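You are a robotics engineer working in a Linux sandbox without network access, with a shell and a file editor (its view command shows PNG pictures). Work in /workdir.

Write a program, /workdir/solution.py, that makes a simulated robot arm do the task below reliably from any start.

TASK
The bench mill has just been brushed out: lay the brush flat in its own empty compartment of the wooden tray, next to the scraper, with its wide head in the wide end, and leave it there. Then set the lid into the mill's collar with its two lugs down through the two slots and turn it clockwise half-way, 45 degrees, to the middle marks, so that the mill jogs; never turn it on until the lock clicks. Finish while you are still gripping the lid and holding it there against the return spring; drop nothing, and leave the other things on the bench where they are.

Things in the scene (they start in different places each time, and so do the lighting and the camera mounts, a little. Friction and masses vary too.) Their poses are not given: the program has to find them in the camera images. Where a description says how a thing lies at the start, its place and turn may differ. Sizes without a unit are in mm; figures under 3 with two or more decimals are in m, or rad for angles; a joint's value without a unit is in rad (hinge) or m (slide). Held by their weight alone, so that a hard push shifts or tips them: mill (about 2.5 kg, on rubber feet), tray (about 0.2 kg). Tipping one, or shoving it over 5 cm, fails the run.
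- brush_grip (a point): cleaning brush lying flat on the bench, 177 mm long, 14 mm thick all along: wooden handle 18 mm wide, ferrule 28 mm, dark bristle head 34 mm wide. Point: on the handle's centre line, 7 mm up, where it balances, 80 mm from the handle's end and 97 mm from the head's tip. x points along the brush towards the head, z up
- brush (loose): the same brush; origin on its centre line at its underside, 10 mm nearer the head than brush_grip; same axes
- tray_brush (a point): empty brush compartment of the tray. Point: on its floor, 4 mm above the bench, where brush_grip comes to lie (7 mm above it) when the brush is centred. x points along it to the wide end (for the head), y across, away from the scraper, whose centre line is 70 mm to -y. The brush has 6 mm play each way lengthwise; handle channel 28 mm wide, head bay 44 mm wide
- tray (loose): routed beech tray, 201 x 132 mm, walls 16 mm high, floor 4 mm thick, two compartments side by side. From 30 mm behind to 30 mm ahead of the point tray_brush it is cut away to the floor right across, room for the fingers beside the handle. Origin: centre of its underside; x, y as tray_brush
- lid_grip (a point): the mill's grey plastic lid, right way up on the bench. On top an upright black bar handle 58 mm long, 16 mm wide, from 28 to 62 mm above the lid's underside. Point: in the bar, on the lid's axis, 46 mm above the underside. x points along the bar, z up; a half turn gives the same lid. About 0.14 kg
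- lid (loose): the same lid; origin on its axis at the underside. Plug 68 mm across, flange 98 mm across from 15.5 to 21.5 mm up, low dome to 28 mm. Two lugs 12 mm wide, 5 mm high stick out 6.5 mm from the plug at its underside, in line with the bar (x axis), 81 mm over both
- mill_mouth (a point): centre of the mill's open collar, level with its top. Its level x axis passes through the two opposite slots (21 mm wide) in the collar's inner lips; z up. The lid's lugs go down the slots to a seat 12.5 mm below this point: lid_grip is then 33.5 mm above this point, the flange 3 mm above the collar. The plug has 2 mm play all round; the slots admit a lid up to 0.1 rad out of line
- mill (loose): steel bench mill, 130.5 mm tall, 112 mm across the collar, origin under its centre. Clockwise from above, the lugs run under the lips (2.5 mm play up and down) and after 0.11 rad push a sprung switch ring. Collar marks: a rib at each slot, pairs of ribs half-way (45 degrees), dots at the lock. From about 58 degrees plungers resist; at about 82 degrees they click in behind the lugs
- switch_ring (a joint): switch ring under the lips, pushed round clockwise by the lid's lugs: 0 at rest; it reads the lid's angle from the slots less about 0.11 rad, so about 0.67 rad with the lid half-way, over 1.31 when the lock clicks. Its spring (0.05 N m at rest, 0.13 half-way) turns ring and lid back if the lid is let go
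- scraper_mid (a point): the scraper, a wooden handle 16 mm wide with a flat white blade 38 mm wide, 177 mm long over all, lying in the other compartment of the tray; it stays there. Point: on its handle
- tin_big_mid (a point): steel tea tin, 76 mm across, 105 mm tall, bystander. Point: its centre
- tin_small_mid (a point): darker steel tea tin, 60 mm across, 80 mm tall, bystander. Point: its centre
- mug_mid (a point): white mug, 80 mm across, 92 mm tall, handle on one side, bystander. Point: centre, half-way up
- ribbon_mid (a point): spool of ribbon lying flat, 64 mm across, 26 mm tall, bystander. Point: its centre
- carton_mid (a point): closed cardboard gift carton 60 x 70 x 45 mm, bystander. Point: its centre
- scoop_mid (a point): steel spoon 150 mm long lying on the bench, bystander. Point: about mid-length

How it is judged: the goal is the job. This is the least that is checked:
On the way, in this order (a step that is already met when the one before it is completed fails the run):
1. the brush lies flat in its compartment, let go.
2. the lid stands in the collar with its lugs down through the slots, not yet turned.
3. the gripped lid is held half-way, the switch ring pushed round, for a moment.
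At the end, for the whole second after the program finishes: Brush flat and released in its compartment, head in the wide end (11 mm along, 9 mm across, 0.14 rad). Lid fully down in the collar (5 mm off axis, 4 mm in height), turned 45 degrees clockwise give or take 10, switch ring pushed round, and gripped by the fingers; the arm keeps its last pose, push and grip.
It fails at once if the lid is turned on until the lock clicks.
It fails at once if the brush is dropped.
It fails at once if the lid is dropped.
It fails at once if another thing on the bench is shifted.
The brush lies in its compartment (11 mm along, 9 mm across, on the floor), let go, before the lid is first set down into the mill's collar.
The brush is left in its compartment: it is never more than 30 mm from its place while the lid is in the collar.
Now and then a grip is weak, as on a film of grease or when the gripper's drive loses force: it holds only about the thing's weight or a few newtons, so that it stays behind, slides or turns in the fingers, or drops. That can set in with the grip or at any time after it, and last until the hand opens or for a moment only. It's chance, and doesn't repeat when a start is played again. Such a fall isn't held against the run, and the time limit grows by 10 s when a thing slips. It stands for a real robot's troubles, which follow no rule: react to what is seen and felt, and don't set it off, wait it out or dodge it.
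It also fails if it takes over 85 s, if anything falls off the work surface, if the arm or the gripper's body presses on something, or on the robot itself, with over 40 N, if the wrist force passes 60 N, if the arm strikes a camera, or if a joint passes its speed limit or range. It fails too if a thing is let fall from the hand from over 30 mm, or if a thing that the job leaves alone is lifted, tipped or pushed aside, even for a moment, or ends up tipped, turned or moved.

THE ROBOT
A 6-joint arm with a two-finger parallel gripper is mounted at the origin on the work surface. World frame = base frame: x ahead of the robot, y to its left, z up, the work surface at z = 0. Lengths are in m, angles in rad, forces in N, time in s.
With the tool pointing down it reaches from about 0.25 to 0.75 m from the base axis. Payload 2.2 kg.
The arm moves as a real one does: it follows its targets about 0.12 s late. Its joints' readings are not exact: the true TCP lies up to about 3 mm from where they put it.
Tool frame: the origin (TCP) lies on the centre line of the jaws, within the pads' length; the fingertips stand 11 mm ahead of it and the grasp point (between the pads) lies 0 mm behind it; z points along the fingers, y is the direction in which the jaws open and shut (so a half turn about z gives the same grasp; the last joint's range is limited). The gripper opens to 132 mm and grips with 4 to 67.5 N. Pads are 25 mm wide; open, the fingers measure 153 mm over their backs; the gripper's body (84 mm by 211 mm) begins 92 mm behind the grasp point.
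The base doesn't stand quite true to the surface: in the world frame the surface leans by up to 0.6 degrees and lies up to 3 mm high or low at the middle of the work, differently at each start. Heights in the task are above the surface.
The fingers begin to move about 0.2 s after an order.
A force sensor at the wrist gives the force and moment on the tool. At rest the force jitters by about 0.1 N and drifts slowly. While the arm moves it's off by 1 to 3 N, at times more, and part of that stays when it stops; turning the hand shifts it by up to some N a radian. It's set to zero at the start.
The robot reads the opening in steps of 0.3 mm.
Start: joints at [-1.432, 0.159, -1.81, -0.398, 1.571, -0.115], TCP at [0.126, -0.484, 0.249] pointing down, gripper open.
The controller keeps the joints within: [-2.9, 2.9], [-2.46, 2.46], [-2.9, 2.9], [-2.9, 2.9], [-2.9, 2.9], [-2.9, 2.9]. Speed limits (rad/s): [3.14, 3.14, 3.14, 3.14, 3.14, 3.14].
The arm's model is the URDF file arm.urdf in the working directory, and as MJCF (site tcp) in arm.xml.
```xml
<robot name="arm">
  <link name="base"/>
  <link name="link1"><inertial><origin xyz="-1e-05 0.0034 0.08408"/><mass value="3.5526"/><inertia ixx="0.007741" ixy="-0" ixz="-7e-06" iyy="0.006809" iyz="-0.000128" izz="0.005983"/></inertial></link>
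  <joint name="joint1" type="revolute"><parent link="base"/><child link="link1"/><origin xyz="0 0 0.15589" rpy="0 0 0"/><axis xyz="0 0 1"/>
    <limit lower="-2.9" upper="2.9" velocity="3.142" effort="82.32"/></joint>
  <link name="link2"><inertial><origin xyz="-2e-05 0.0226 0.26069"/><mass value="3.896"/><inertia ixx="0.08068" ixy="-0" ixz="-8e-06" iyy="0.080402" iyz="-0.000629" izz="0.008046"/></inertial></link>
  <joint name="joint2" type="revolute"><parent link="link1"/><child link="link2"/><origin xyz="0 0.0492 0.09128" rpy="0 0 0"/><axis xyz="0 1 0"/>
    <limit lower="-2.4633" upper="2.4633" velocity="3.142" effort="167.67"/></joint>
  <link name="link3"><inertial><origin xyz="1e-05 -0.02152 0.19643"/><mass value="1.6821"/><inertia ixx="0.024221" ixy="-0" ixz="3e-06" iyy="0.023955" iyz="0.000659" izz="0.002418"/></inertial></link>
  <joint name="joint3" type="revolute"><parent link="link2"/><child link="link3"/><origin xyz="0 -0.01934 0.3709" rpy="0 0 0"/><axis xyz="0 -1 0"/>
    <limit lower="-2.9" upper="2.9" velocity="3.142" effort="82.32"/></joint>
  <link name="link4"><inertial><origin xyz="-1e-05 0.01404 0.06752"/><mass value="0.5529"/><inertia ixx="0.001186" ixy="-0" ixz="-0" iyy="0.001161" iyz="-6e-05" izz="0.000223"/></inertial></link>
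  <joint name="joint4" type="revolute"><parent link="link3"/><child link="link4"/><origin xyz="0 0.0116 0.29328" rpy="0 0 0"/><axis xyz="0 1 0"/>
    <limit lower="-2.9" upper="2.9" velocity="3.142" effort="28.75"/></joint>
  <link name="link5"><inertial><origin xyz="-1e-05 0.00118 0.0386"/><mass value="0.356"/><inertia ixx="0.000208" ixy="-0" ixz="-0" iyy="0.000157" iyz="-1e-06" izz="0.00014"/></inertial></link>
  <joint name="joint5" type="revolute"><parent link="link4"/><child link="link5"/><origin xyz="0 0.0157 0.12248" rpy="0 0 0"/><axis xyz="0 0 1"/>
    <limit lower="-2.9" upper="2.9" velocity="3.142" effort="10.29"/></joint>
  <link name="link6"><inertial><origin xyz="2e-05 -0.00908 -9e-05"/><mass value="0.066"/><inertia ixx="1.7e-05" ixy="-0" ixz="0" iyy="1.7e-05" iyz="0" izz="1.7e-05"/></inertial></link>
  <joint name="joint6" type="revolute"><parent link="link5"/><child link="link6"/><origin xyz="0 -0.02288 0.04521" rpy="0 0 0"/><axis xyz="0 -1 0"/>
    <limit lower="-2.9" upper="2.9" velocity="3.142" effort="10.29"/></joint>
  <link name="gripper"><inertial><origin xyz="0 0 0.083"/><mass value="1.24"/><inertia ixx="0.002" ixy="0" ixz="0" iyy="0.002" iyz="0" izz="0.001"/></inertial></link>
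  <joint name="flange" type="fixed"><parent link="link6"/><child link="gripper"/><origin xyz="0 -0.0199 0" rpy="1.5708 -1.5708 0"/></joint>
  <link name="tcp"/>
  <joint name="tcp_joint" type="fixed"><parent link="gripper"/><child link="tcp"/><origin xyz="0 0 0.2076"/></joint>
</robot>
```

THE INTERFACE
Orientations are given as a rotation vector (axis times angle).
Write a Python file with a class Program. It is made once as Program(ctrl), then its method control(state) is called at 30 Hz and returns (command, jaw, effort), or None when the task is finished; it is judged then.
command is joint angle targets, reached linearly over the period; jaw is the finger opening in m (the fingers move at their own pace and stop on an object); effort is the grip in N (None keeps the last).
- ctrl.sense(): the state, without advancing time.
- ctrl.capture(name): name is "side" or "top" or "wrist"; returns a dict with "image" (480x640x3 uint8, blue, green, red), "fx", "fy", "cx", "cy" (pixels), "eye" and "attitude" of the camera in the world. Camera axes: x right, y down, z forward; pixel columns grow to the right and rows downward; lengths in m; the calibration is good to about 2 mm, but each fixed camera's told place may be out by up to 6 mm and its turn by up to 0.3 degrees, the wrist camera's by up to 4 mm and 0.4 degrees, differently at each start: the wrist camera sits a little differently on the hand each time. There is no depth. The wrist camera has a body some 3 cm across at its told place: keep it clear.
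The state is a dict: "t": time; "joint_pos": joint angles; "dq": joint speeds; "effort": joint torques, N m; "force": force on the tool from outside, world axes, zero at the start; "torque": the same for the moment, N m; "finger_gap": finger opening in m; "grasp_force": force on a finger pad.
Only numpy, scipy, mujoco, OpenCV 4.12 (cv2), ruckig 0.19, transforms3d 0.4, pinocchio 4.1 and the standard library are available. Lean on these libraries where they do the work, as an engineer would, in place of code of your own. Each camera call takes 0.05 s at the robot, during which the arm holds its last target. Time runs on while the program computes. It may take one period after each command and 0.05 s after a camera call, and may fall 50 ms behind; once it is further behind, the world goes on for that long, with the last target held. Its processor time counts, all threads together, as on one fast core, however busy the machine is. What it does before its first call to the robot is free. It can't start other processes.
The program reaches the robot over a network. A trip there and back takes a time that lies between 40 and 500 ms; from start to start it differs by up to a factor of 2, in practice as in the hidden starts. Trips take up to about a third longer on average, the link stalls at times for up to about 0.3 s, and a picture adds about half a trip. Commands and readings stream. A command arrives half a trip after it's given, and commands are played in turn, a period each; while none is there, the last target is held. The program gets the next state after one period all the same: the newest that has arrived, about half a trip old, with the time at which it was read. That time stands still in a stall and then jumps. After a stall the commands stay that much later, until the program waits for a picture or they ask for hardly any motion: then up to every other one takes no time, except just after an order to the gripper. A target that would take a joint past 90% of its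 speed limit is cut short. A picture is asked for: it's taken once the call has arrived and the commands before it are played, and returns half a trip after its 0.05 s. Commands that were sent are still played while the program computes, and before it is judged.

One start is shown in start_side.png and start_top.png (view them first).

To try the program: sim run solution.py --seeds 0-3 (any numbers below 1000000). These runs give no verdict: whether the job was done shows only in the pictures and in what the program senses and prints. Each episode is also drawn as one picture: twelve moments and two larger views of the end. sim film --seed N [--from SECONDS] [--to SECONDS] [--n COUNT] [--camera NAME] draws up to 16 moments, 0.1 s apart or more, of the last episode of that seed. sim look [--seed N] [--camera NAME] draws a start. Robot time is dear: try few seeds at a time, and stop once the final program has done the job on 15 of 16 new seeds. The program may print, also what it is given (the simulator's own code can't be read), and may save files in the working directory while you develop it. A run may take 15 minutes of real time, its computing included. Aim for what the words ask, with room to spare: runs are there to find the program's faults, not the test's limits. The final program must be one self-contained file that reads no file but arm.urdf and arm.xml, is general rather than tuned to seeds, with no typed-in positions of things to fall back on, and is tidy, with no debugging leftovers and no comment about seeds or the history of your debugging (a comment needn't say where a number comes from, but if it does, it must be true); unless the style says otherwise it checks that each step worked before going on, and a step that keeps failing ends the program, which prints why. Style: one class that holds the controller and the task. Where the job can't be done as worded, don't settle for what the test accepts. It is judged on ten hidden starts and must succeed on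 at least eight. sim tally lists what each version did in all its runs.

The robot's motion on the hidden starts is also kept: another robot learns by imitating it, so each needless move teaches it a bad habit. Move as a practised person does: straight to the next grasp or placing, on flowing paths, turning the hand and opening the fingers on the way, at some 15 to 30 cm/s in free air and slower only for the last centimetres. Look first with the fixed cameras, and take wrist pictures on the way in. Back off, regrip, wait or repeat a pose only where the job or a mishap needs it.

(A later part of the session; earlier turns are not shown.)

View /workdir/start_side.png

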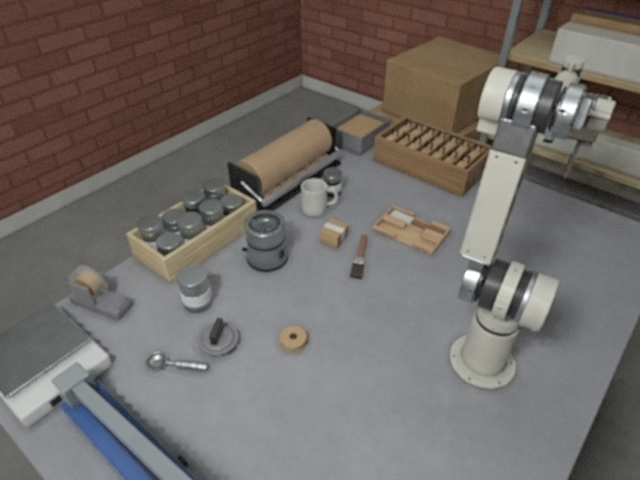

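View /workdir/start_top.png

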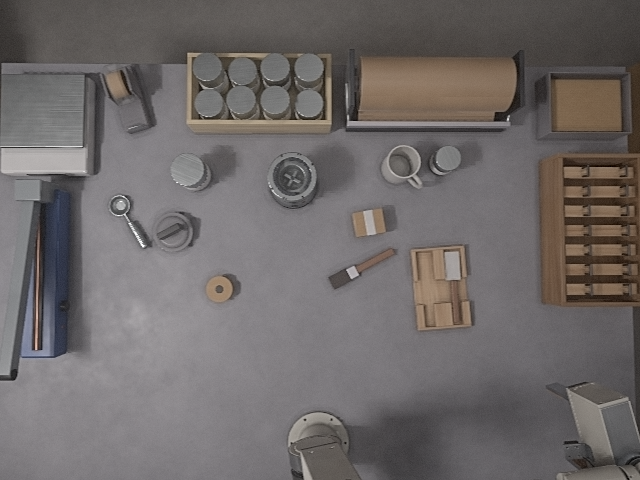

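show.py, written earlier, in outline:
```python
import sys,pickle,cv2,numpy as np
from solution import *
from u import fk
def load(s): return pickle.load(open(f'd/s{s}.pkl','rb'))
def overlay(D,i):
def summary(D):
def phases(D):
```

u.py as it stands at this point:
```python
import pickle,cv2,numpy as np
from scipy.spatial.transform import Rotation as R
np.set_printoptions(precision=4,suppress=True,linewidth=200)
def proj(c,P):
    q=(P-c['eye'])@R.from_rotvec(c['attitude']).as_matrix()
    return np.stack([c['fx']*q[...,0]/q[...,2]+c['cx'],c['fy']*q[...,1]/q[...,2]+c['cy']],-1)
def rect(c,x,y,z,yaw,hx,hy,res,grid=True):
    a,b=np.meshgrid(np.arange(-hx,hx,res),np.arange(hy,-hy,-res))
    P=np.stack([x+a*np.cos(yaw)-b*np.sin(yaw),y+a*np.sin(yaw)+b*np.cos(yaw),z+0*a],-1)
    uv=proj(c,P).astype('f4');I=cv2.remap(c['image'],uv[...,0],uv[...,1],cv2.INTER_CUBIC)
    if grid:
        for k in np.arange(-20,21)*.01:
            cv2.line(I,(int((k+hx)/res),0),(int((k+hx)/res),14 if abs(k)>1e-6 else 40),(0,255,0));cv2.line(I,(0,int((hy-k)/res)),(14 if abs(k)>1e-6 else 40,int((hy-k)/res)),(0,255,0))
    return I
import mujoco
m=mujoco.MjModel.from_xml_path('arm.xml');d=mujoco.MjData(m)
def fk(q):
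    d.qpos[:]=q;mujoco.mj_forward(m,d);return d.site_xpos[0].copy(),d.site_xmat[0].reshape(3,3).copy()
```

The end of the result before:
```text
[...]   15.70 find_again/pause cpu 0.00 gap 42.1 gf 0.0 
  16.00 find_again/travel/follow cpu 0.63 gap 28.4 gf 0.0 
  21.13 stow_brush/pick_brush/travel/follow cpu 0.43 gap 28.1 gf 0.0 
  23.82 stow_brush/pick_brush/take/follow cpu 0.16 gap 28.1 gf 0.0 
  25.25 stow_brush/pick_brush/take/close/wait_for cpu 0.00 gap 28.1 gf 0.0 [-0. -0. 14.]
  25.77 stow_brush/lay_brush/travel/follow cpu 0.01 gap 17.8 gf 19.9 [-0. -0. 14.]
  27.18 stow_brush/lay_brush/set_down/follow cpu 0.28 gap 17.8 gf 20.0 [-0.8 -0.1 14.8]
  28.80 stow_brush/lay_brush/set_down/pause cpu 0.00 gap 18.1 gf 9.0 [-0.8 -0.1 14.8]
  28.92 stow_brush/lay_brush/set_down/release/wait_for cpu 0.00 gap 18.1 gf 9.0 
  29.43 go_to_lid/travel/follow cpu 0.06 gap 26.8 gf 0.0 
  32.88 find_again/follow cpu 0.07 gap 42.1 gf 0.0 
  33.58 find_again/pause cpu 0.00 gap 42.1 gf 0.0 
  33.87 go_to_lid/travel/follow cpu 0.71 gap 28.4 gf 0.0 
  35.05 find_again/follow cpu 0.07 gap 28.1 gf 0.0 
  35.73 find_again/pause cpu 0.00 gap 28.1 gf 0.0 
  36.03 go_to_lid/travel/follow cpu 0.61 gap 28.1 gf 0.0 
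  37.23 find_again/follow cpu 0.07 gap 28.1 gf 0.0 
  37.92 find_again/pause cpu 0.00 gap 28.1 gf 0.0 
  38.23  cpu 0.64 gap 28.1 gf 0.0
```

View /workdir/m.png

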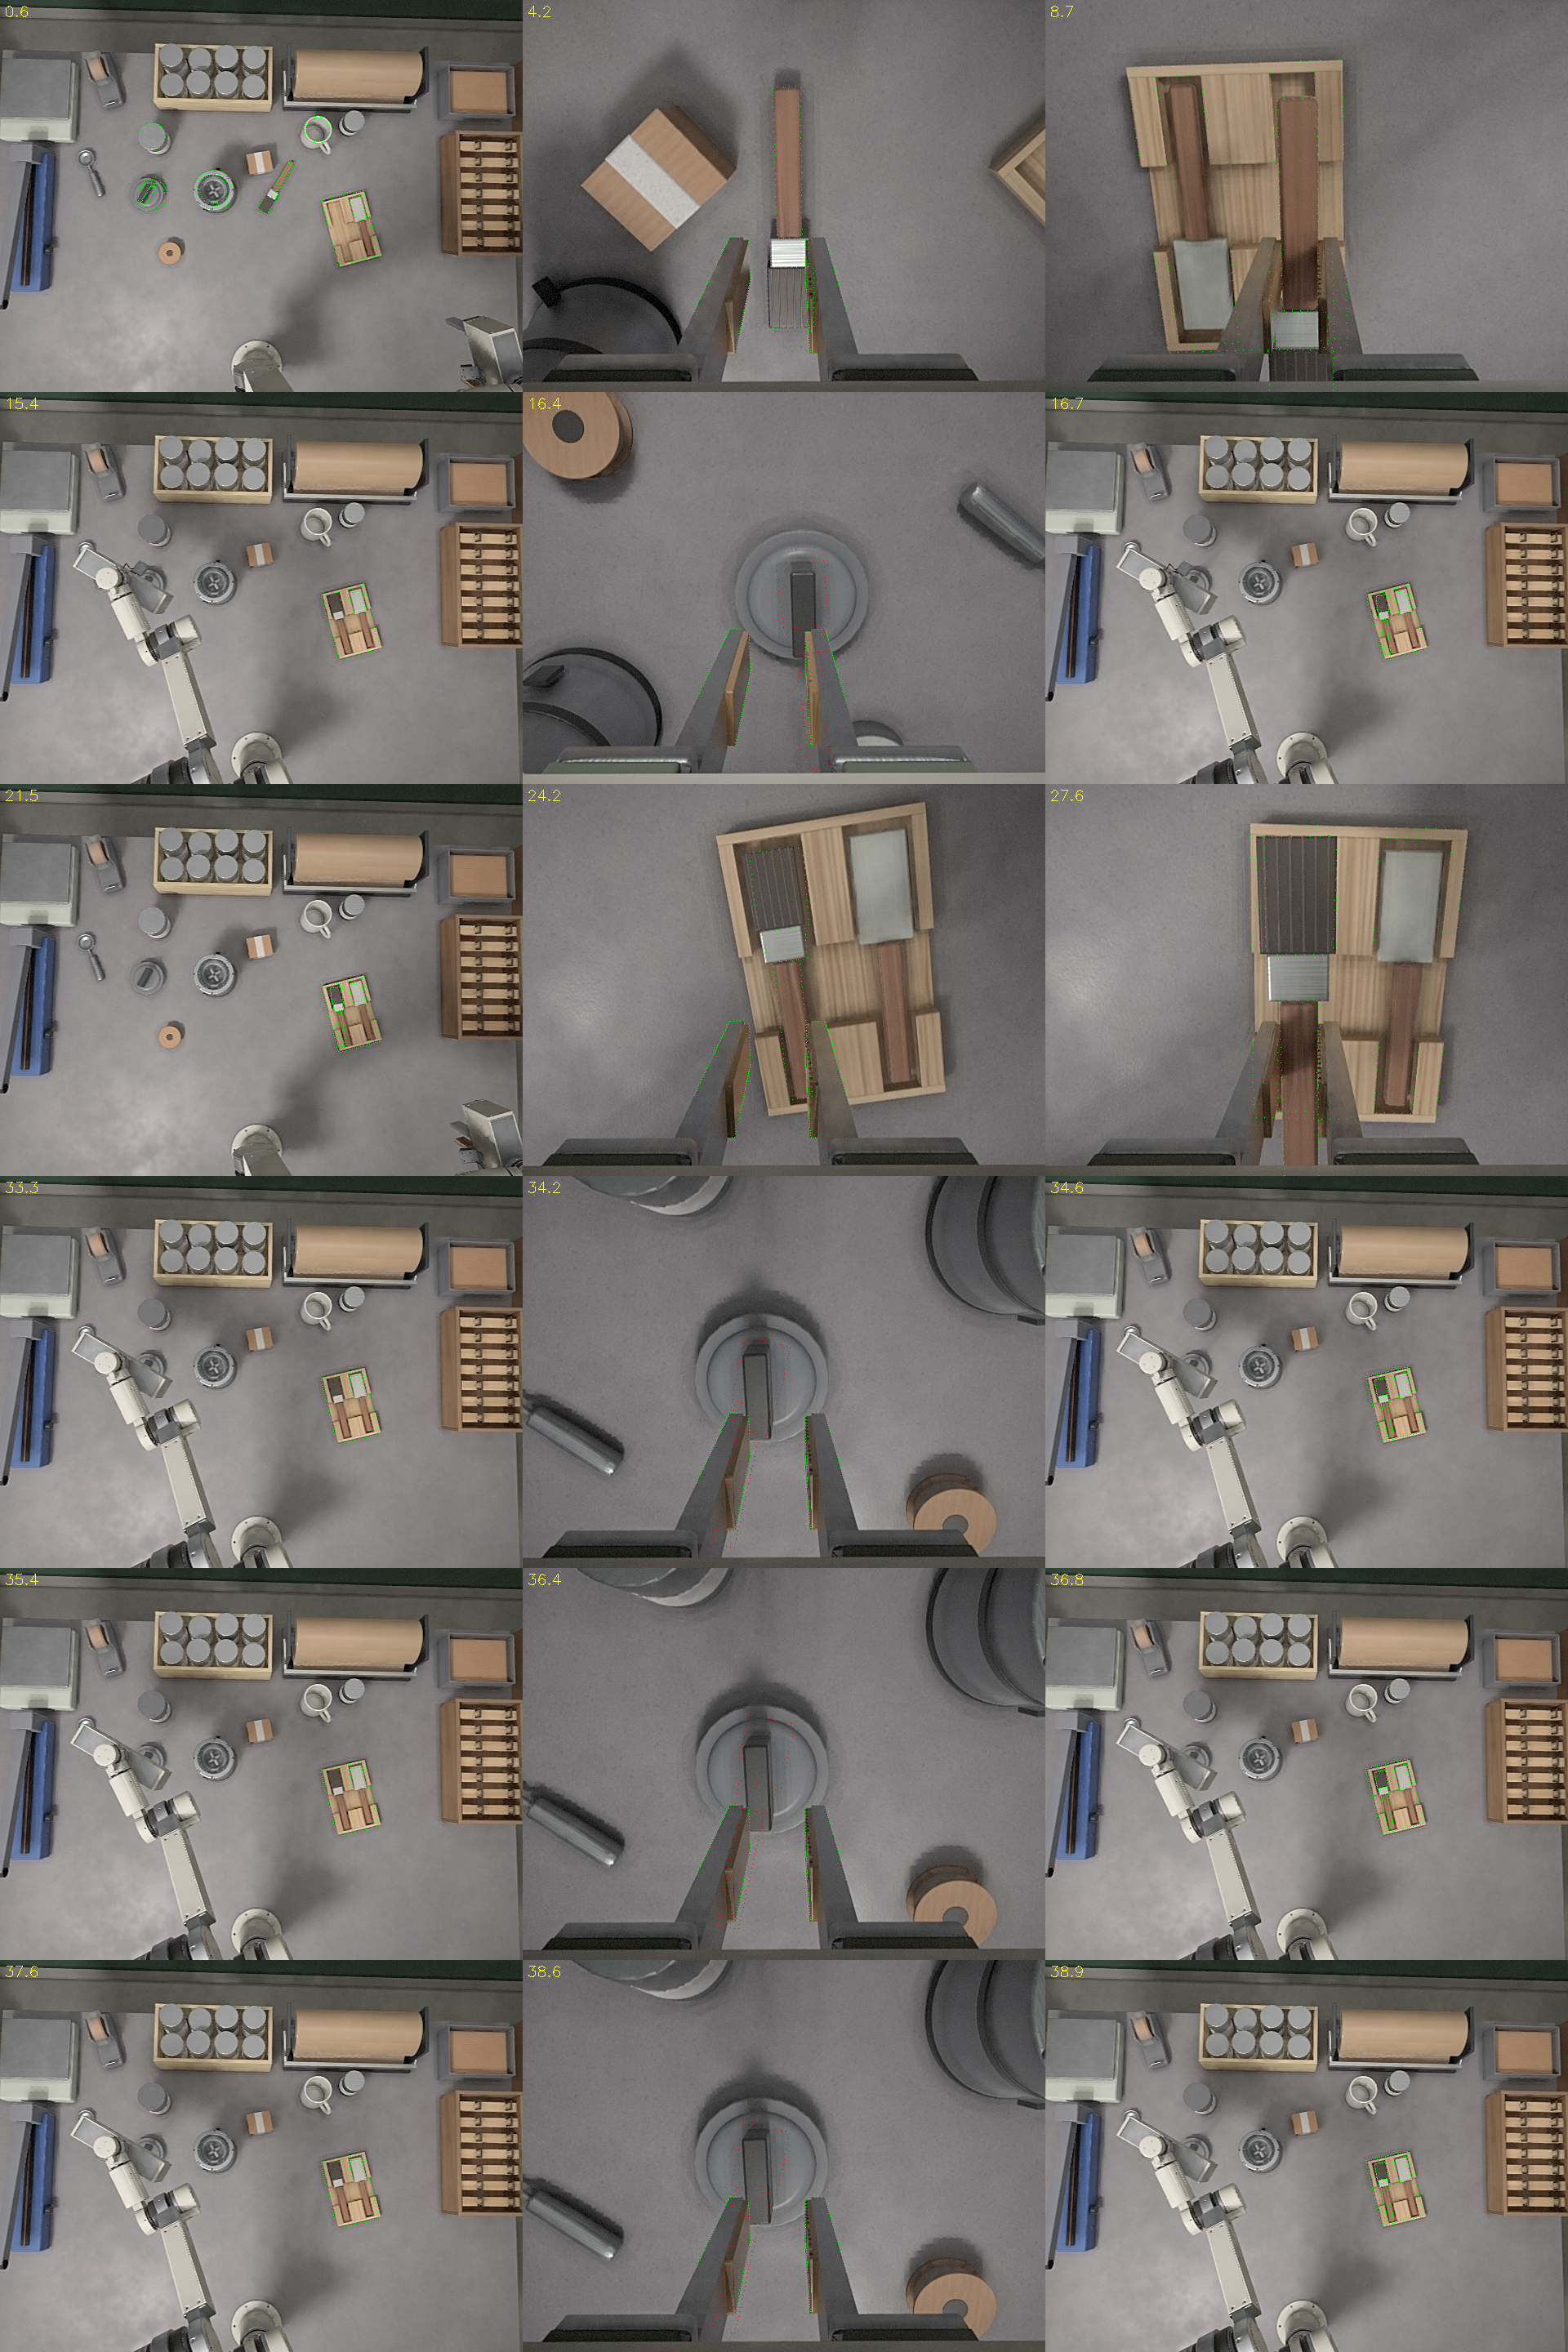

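```bash
cd /workdir; cat > t.py <<'E'
from show import *
D=load(1)
def big(i,crop,k):
    n,c,st=D['shots'][i];I=cv2.resize(c['image'],None,fx=k,fy=k,interpolation=cv2.INTER_CUBIC);v=make_view(c)
    for j,cam,ps,T,f,name,_ in D['fits']:
        if j==i and name!='fingers':
            v['camera']=cam
            for p in ps:
                for u in project(v,apply(T,p)): cv2.circle(I,tuple(np.rint((u+.5)*k-.5).astype(int)),1,(0,255,0),-1)
    x,y,w,h=crop;return I[y*k:(y+h)*k,x*k:(x+w)*k]
cv2.imwrite('m.png',np.hstack([big(3,(200,60,220,420),2),big(8,(220,30,220,420),2),big(4,(380,220,110,120),7)]))
trace(D,5.2,6.6,2);print();trace(D,8.3,11,2)
v=make_view(D['shots'][4][1]);tray=[f[3] for f in D['fits'] if f[0]==4][0];place=tray@COMPARTMENT
b,sc=search(v,SHAPES["brush on wood"], place[:3, 3], (0.025, 0.025), 0.002,yaw_of(place) + np.radians(np.arange(-10, 11, 2)));print(sc,(inv(place)@b)[:3,3]*1e3,np.degrees(yaw_of(inv(place)@b)))
E
python3 t.py
```

View /workdir/m.png

```text
5.22 pick_brush/take/follow [540.8 -59.2  12.9] [540.5 -55.2  26.6] -29.7 [ 0.9  2.2 -0.5] [ 2.1 -0.7  3. ] 28.1 0.0
5.29 sh/take/close/wait_for [540.8 -59.2  12.9] [540.7 -55.8  22.6] -29.7 [ 0.2  0.7 -0.5] [ 1.2 -0.8  1.9] 28.1 0.0
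5.35 sh/take/close/wait_for [540.8 -59.2  12.9] [541.  -56.6  20. ] -29.8 [0.5 0.4 0.1] [ 0.8 -1.7  1.9] 28.1 0.0
5.42 sh/take/close/wait_for [540.8 -59.2  12.9] [541.2 -57.4  17.4] -29.8 [ 0.7  0.8 -0.5] [ 0.9 -2.4  2.7] 28.1 0.0
5.48 sh/take/close/wait_for [540.8 -59.2  12.9] [541.1 -58.   15. ] -29.9 [ 0.6  1.2 -0.2] [ 0.4 -1.8  2.2] 28.1 0.0
5.53 sh/take/close/wait_for [540.8 -59.2  12.9] [540.9 -58.3  13.7] -29.9 [ 0.9  1.2 -0. ] [ 0.2 -1.   3.6] 28.1 0.0
5.63 sh/take/close/wait_for [540.8 -59.2  12.9] [540.8 -58.8  12.9] -30.0 [ 0.6  1.3 -0. ] [ 0.6 -1.4  1.6] 28.1 0.0
5.70 sh/take/close/wait_for [540.8 -59.2  12.9] [540.9 -59.   13. ] -30.0 [ 0.4  1.1 -0. ] [ 0.3 -2.3  1.6] 26.1 0.0
5.76 ay_brush/travel/follow [540.8 -59.2  13.3] [540.9 -59.1  13. ] -30.0 [ 0.6  1.2 -0. ] [-0.2 -2.5  1.3] 17.8 20.0
5.78 ay_brush/travel/follow [540.8 -59.2  15.1] [540.9 -59.1  13. ] -30.0 [0.5 1.2 0.1] [ 2.2 -1.6  1.9] 17.8 20.0
5.89 ay_brush/travel/follow [540.8 -59.2  18.8] [540.9 -59.2  13. ] -30.0 [0.4 1.3 0.2] [ 3.3 -0.1  2.5] 17.8 20.0
5.95 ay_brush/travel/follow [540.8 -59.2  23.6] [540.9 -59.2  13. ] -30.0 [0.4 1.3 0.2] [ 3.3 -0.2  2.8] 17.8 20.0
6.03 ay_brush/travel/follow [540.8 -59.2  29.8] [540.9 -59.2  13. ] -30.0 [0.4 1.3 0.1] [ 3.3 -1.   2.2] 17.8 20.0
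6.08 ay_brush/travel/follow [540.8 -59.2  38.8] [540.9 -59.2  13. ] -30.0 [0.5 1.2 0.3] [ 3.6 -1.   2.6] 17.8 20.0
6.15 ay_brush/travel/follow [540.8 -59.2  50.9] [540.9 -59.2  13. ] -30.0 [0.4 1.3 0.3] [ 4.3 -1.   1.9] 17.8 20.0
6.22 ay_brush/travel/follow [540.8 -59.2  66. ] [540.5 -59.1  13.1] -30.0 [ 0.4  1.6 -0.9] [-2.4 -3.9  1.5] 17.8 20.0
6.28 ay_brush/travel/follow [540.5 -59.6  82.5] [539.5 -58.9  14.3] -30.0 [ 0.3  1.2 -1.5] [ 0.1 -0.1  2.3] 17.8 20.0
6.36 ay_brush/travel/follow [539.3 -61.1  97.4] [538.6 -58.7  20.1] -30.0 [ 0.5  1.6 -1.5] [ 0.5 -2.7  1.5] 18.1 6.4
6.42 ay_brush/travel/follow [537.1 -64.  109.5] [537.9 -58.5  26. ] -30.0 [ 0.8  1.7 -0.7] [-0.7 -3.2  1.3] 17.8 20.0
6.48 ay_brush/travel/follow [533.9 -68.1 118.9] [536.7 -58.3  34.4] -30.0 [ 0.5  0.8 -2.4] [ 1.3 -0.1  2.5] 17.8 20.0
6.56 ay_brush/travel/follow [529.9 -73.2 125.7] [536.3 -58.2  47.3] -30.0 [ 0.2  2.2 -1.3] [ 0.8 -1.   2.5] 17.8 20.0

8.32 _brush/set_down/follow [ 396.  -245.7   96.6] [ 398.9 -243.8  124.9] -164.1 [-3.1  0.4  0.2] [-6.   9.  -2.6] 17.8 20.0
8.88 _brush/set_down/follow [ 395.7 -246.    94.8] [ 396.3 -246.    97.9] -166.3 [-2.1  0.4 -0.3] [ 1.   5.1 -0.8] 17.8 20.0
8.93 _brush/set_down/follow [ 394.9 -246.7   90.3] [ 396.2 -245.9   97.6] -166.3 [-2.3  0.5 -0.7] [ 1.2  3.9 -0.5] 17.8 20.0
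9.00 _brush/set_down/follow [ 393.5 -247.9   82.8] [ 396.1 -245.9   97.4] -166.3 [-2.1  0.5 -0.6] [ 0.7  3.8 -0.5] 17.8 20.0
9.06 _brush/set_down/follow [ 391.9 -249.3   72.4] [ 396.1 -245.9   97.2] -166.3 [-2.   0.5 -0.6] [ 1.4  3.7 -0.9] 17.8 9.0
9.12 _brush/set_down/follow [ 390.7 -250.5   60.9] [ 396.1 -245.9   97. ] -166.3 [-2.2  0.5 -0.4] [ 1.1  4.6 -0.9] 17.8 9.0
9.20 _brush/set_down/follow [ 390.1 -251.    51.1] [ 396.2 -245.9   96.3] -166.3 [-1.7  0.5  0.3] [ 1.   3.8 -0.7] 17.8 9.0
9.26 _brush/set_down/follow [ 389.9 -251.1   44.3] [ 396.2 -246.2   94.6] -166.2 [-1.7  0.8  0.5] [ 2.1  2.7 -1. ] 17.8 9.0
9.33 _brush/set_down/follow [ 389.9 -251.1   40.2] [ 395.6 -247.3   89.5] -165.8 [-2.   0.3  0.7] [ 2.2  1.8 -1.3] 17.8 9.0
9.41 _brush/set_down/follow [ 389.9 -251.1   37.3] [ 394.2 -248.7   80.6] -165.3 [-2.1  1.1 -0.9] [ 0.2  2.1 -1. ] 17.8 9.0
9.45 _brush/set_down/follow [ 389.9 -251.1   34.6] [ 393.2 -249.4   74.3] -165.0 [-2.5  1.3 -0.3] [ 0.5  3.4 -0.7] 17.8 9.0
9.54 _brush/set_down/follow [ 389.9 -251.1   32. ] [ 391.  -250.3   59. ] -164.6 [-2.2  0.8 -0.7] [ 0.7  5.6 -0.6] 17.8 9.0
9.58 _brush/set_down/follow [ 389.9 -251.1   29.3] [ 390.2 -250.4   52.8] -164.5 [-2.4  1.6 -0. ] [-0.5  5.1 -1.6] 17.8 9.0
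9.67 _brush/set_down/follow [ 389.9 -251.1   26.7] [ 389.4 -250.3   43.6] -164.4 [-1.5  0.  -1.4] [ 1.3  4.9 -0.4] 17.8 9.0
9.74 _brush/set_down/follow [ 389.9 -251.1   24.5] [ 389.4 -250.5   39. ] -164.3 [-1.7  0.3 -0.4] [ 1.6  4.4 -0.5] 17.8 9.0
9.80 _brush/set_down/follow [ 389.9 -251.1   23.5] [ 389.8 -250.8   36.7] -164.3 [-2.2 -0.1  0.3] [ 0.5  3.4 -0.8] 17.8 9.0
9.88 _brush/set_down/follow [ 389.9 -251.1   23.3] [ 390.1 -251.1   34.1] -164.3 [-1.9  0.2 -0.3] [ 0.3  2.8 -0.5] 17.8 9.0
9.93 y_brush/set_down/pause [ 389.9 -251.1   23.3] [ 390.2 -251.2   31.9] -164.3 [-1.8  0.5 -0.8] [ 0.9  3.  -1.4] 17.8 9.0
10.01 _down/release/wait_for [ 389.9 -251.1   23.3] [ 390.2 -251.2   28.9] -164.3 [-1.7  0.5 -0.5] [ 1.2  3.6 -0.5] 17.8 9.0
10.07 _down/release/wait_for [ 389.9 -251.1   23.3] [ 390.  -251.1   26.3] -164.3 [-1.3  0.3 -0.6] [1.  4.  0.5] 17.8 9.0
10.13 _down/release/wait_for [ 389.9 -251.1   23.3] [ 389.8 -251.    24.4] -164.3 [-1.5  0.2 -0.6] [ 0.2  4.7 -0.5] 17.8 9.0
10.18 _down/release/wait_for [ 389.9 -251.1   23.3] [ 389.8 -251.    23.5] -164.3 [-1.8  0.6  0.2] [ 2.5  2.4 -0.2] 17.8 9.0
10.24 _down/release/wait_for [ 389.9 -251.1   23.3] [ 389.9 -251.1   23.3] -164.3 [-1.8  0.4  0.6] [ 7.5 -0.9  0.8] 17.8 9.0
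10.29 _down/release/wait_for [ 389.9 -251.1   23.3] [ 390.  -251.2   23.3] -164.3 [-1.5  0.3  0.4] [ 7.6 -0.5  1.6] 17.8 9.0
10.38 _down/release/wait_for [ 389.9 -251.1   23.3] [ 390.  -251.2   23.3] -164.3 [-1.8  0.5  0.2] [ 7.3 -0.9  1. ] 17.8 9.0
10.43 _down/release/wait_for [ 389.9 -251.1   23.3] [ 390.  -251.2   23.3] -164.3 [-1.6  0.4  0.1] [ 1.5  2.1 -0.7] 19.1 0.0
10.53 o_to_lid/travel/follow [ 389.9 -251.1   24.3] [ 390.  -251.2   23.3] -164.3 [-1.5  0.3 -0.1] [ 1.1  3.5 -0. ] 27.1 0.0
10.60 o_to_lid/travel/follow [ 389.9 -251.1   27.1] [ 390.  -251.2   23.3] -164.3 [-1.5  0.4  0. ] [ 1.7  3.2 -0.3] 27.9 0.0
10.67 o_to_lid/travel/follow [ 389.9 -251.1   31.5] [ 390.  -251.2   23.3] -164.3 [-1.6  0.5  0.1] [ 0.7  2.7 -0.5] 27.9 0.0
10.74 o_to_lid/travel/follow [ 389.9 -251.1   36.8] [ 390.  -251.2   23.3] -164.3 [-1.5  0.4  0.1] [ 2.   2.8 -1.3] 27.9 0.0
10.80 o_to_lid/travel/follow [ 389.9 -251.1   44.3] [ 390.  -251.2   23.3] -164.3 [-1.7  0.4  0. ] [ 0.6  2.5 -0.5] 28.1 0.0
10.88 o_to_lid/travel/follow [ 389.9 -251.1   54.9] [ 390.  -251.2   23.3] -164.3 [-1.6  0.4 -0. ] [ 1.8  2.9 -0.8] 28.1 0.0
10.92 o_to_lid/travel/follow [ 389.9 -251.1   68.5] [ 389.7 -250.9   23.4] -164.3 [-1.4  0.5 -0.3] [-0.1  1.4 -0.7] 28.1 0.0
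10.98 o_to_lid/travel/follow [ 389.9 -251.1   85. ] [ 388.6 -250.    25.2] -164.3 [-1.7  0.3 -0.3] [ 1.9  3.3 -0.1] 28.1 0.0
0.44361788 [ 5.6 -9.9 -0. ] 3.9999999999999987
```

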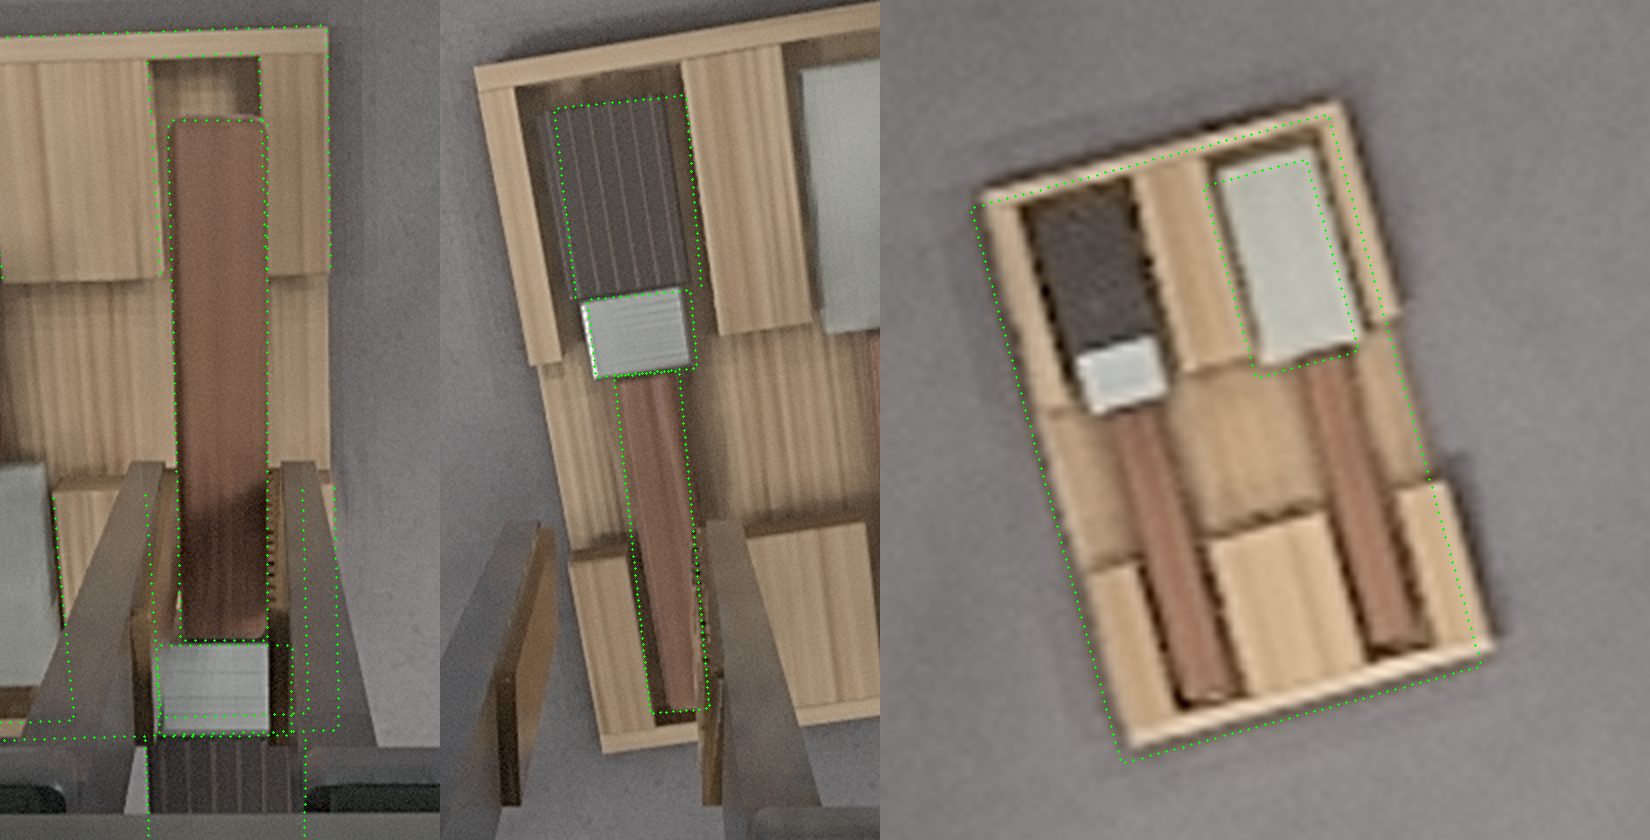

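```bash
cd /workdir; cat > idn.py <<'E'
from u import *
import glob,sys
from scipy.optimize import least_squares
from scipy.signal import lfilter
np.set_printoptions(precision=4,suppress=True,linewidth=200)
logs=[[(l[0],l[1]) for l in pickle.load(open(f'd/{f}.pkl','rb'))['log']] for f in ('p1','p4')]+[[(l['st'],l['q']) for l in pickle.load(open('d/s1.pkl','rb'))['log']]]
def data(T,T2):
    out=[]
    for L in logs:
        C=np.array([l[1] for l in L]);tt=np.arange(0,len(C)/30,1/300);c=np.stack([np.interp(tt,np.arange(len(C))/30,C[:,j]) for j in range(6)],1)
        for x in (T,T2):
            a=np.exp(-1/300/x);c=lfilter([1-a],[1,-a],c-c[0],axis=0)+c[0]
        v=np.gradient(c,1/300,axis=0);acc=np.gradient(v,1/300,axis=0)
        for i,(st,_) in enumerate(L):
            if i<20 or abs(st['dq']).max()<.15: continue
            k0=max(0,i*10-170);k=k0+np.argmin(np.linalg.norm(c[k0:i*10]-st['joint_pos'],axis=1))
            if np.linalg.norm(v[k])<.1: continue
            fk(st['joint_pos']);M=np.zeros((6,6));mujoco.mj_fullM(m,d,M) if False else None
            Ma=np.zeros(6);mujoco.mj_mulM(m,d,Ma,acc[k])
            out.append((c[k]-st['joint_pos'],v[k],Ma,st['effort']-d.qfrc_bias,st['dq']))
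    return [np.array(x) for x in zip(*out)]
for T,T2 in ((.001,.001),(.04,.001),(.07,.001),(.1,.001),(.04,.04),(.06,.06),(.08,.03)):
    e,v,Ma,tau,dq=data(T,T2);u=v/np.linalg.norm(v,axis=1,keepdims=True);Pj=np.eye(6)-u[:,:,None]*u[:,None]
    for name,F in (('eff',[tau,dq]),('model',[np.tanh(v/.02),Ma,v])):
        A=np.concatenate([Pj*f[:,None,:] for f in F],2).reshape(-1,6*len(F));y=np.einsum('nij,nj->ni',Pj,e).ravel();W=np.ones(len(y))
        for it in range(5):
            w=np.linalg.solve((A.T*W)@A+1e-5*np.eye(A.shape[1]),(A.T*W)@y);r=y-A@w;W=1/(1+(r/.002)**2)
        print(T,T2,name,'%.5f -> %.5f'%(abs(y).mean(),abs(r).mean()),*(w.reshape(-1,6)*1e3).round(2))
E
python3 idn.py; python3 -c "
from show import *
D=load(1);c=D['shots'][4][1];v=make_view(c);x,y,w,h=380,220,110,120
A=[c['image'][y:y+h,x:x+w],cv2.cvtColor(np.uint8(np.clip(v['channels'][y:y+h,x:x+w,1]*250+60,0,255)),8)]
cv2.imwrite('m.png',cv2.resize(np.hstack(A),None,fx=7,fy=7,interpolation=0))"
```

View /workdir/m.png

```text
0.001 0.001 eff 0.00269 -> 0.00190 [0.15 0.23 0.6  1.76 0.6  1.47] [-11.97 -12.12 -14.21 -17.02 -18.14 -20.4 ]
0.001 0.001 model 0.00269 -> 0.00198 [ 2.25  3.26  3.8   2.38 -0.2   2.45] [0.   0.   0.01 0.09 0.64 0.58] [ 2.32  3.13  0.91 -0.16 -0.65 -5.54]
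0.04 0.001 eff 0.00266 -> 0.00188 [0.15 0.23 0.61 1.79 0.6  1.47] [-12.29 -12.69 -14.59 -17.45 -18.53 -20.79]
0.04 0.001 model 0.00266 -> 0.00193 [2.11 2.75 3.38 2.48 0.31 2.46] [ 0.07  0.13  0.02  0.16  1.75 -5.64] [ 2.17  4.69  1.97 -0.29 -2.39 -6.14]
0.07 0.001 eff 0.00263 -> 0.00187 [0.16 0.23 0.6  1.69 0.61 1.55] [-11.88 -12.88 -14.28 -17.05 -18.25 -20.52]
0.07 0.001 model 0.00263 -> 0.00190 [2.1  2.59 3.29 2.54 0.92 2.43] [0.39 0.25 0.22 1.82 2.61 4.67] [ 2.53  5.11  2.65 -0.26 -4.   -6.03]
0.1 0.001 eff 0.00275 -> 0.00200 [0.18 0.23 0.59 1.77 0.62 1.6 ] [-18.78 -20.01 -21.23 -24.34 -25.33 -27.69]
0.1 0.001 model 0.00275 -> 0.00195 [2.08 2.67 3.39 2.79 1.05 2.44] [ 1.15  0.5   1.18  7.95  1.29 36.09] [ 2.89  5.1   2.66 -0.49 -4.09 -6.07]
0.04 0.04 eff 0.00264 -> 0.00187 [0.16 0.23 0.6  1.77 0.6  1.53] [-13.16 -13.8  -15.5  -18.42 -19.48 -21.78]
0.04 0.04 model 0.00264 -> 0.00188 [1.87 2.64 3.34 2.61 0.73 2.42] [ 0.45  0.22  0.3  -0.09  1.76 -2.35] [ 2.61  4.94  2.38 -0.38 -3.45 -6.09]
0.06 0.06 eff 0.00267 -> 0.00192 [0.18 0.23 0.59 1.7  0.61 1.66] [-14.29 -15.5  -16.64 -19.56 -20.7  -23.07]
0.06 0.06 model 0.00267 -> 0.00187 [1.88 2.62 3.38 2.62 0.91 2.41] [ 1.03  0.45  1.05  6.42  1.2  27.38] [ 2.82  5.09  2.54 -0.34 -3.99 -6.1 ]
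0.08 0.03 eff 0.00267 -> 0.00192 [0.18 0.23 0.59 1.69 0.61 1.62] [-14.56 -15.77 -16.92 -19.84 -21.   -23.34]
0.08 0.03 model 0.00267 -> 0.00188 [1.91 2.62 3.39 2.63 0.96 2.42] [ 0.99  0.44  0.99  6.3   1.19 26.41] [ 2.84  5.08  2.55 -0.37 -4.02 -6.08]
```

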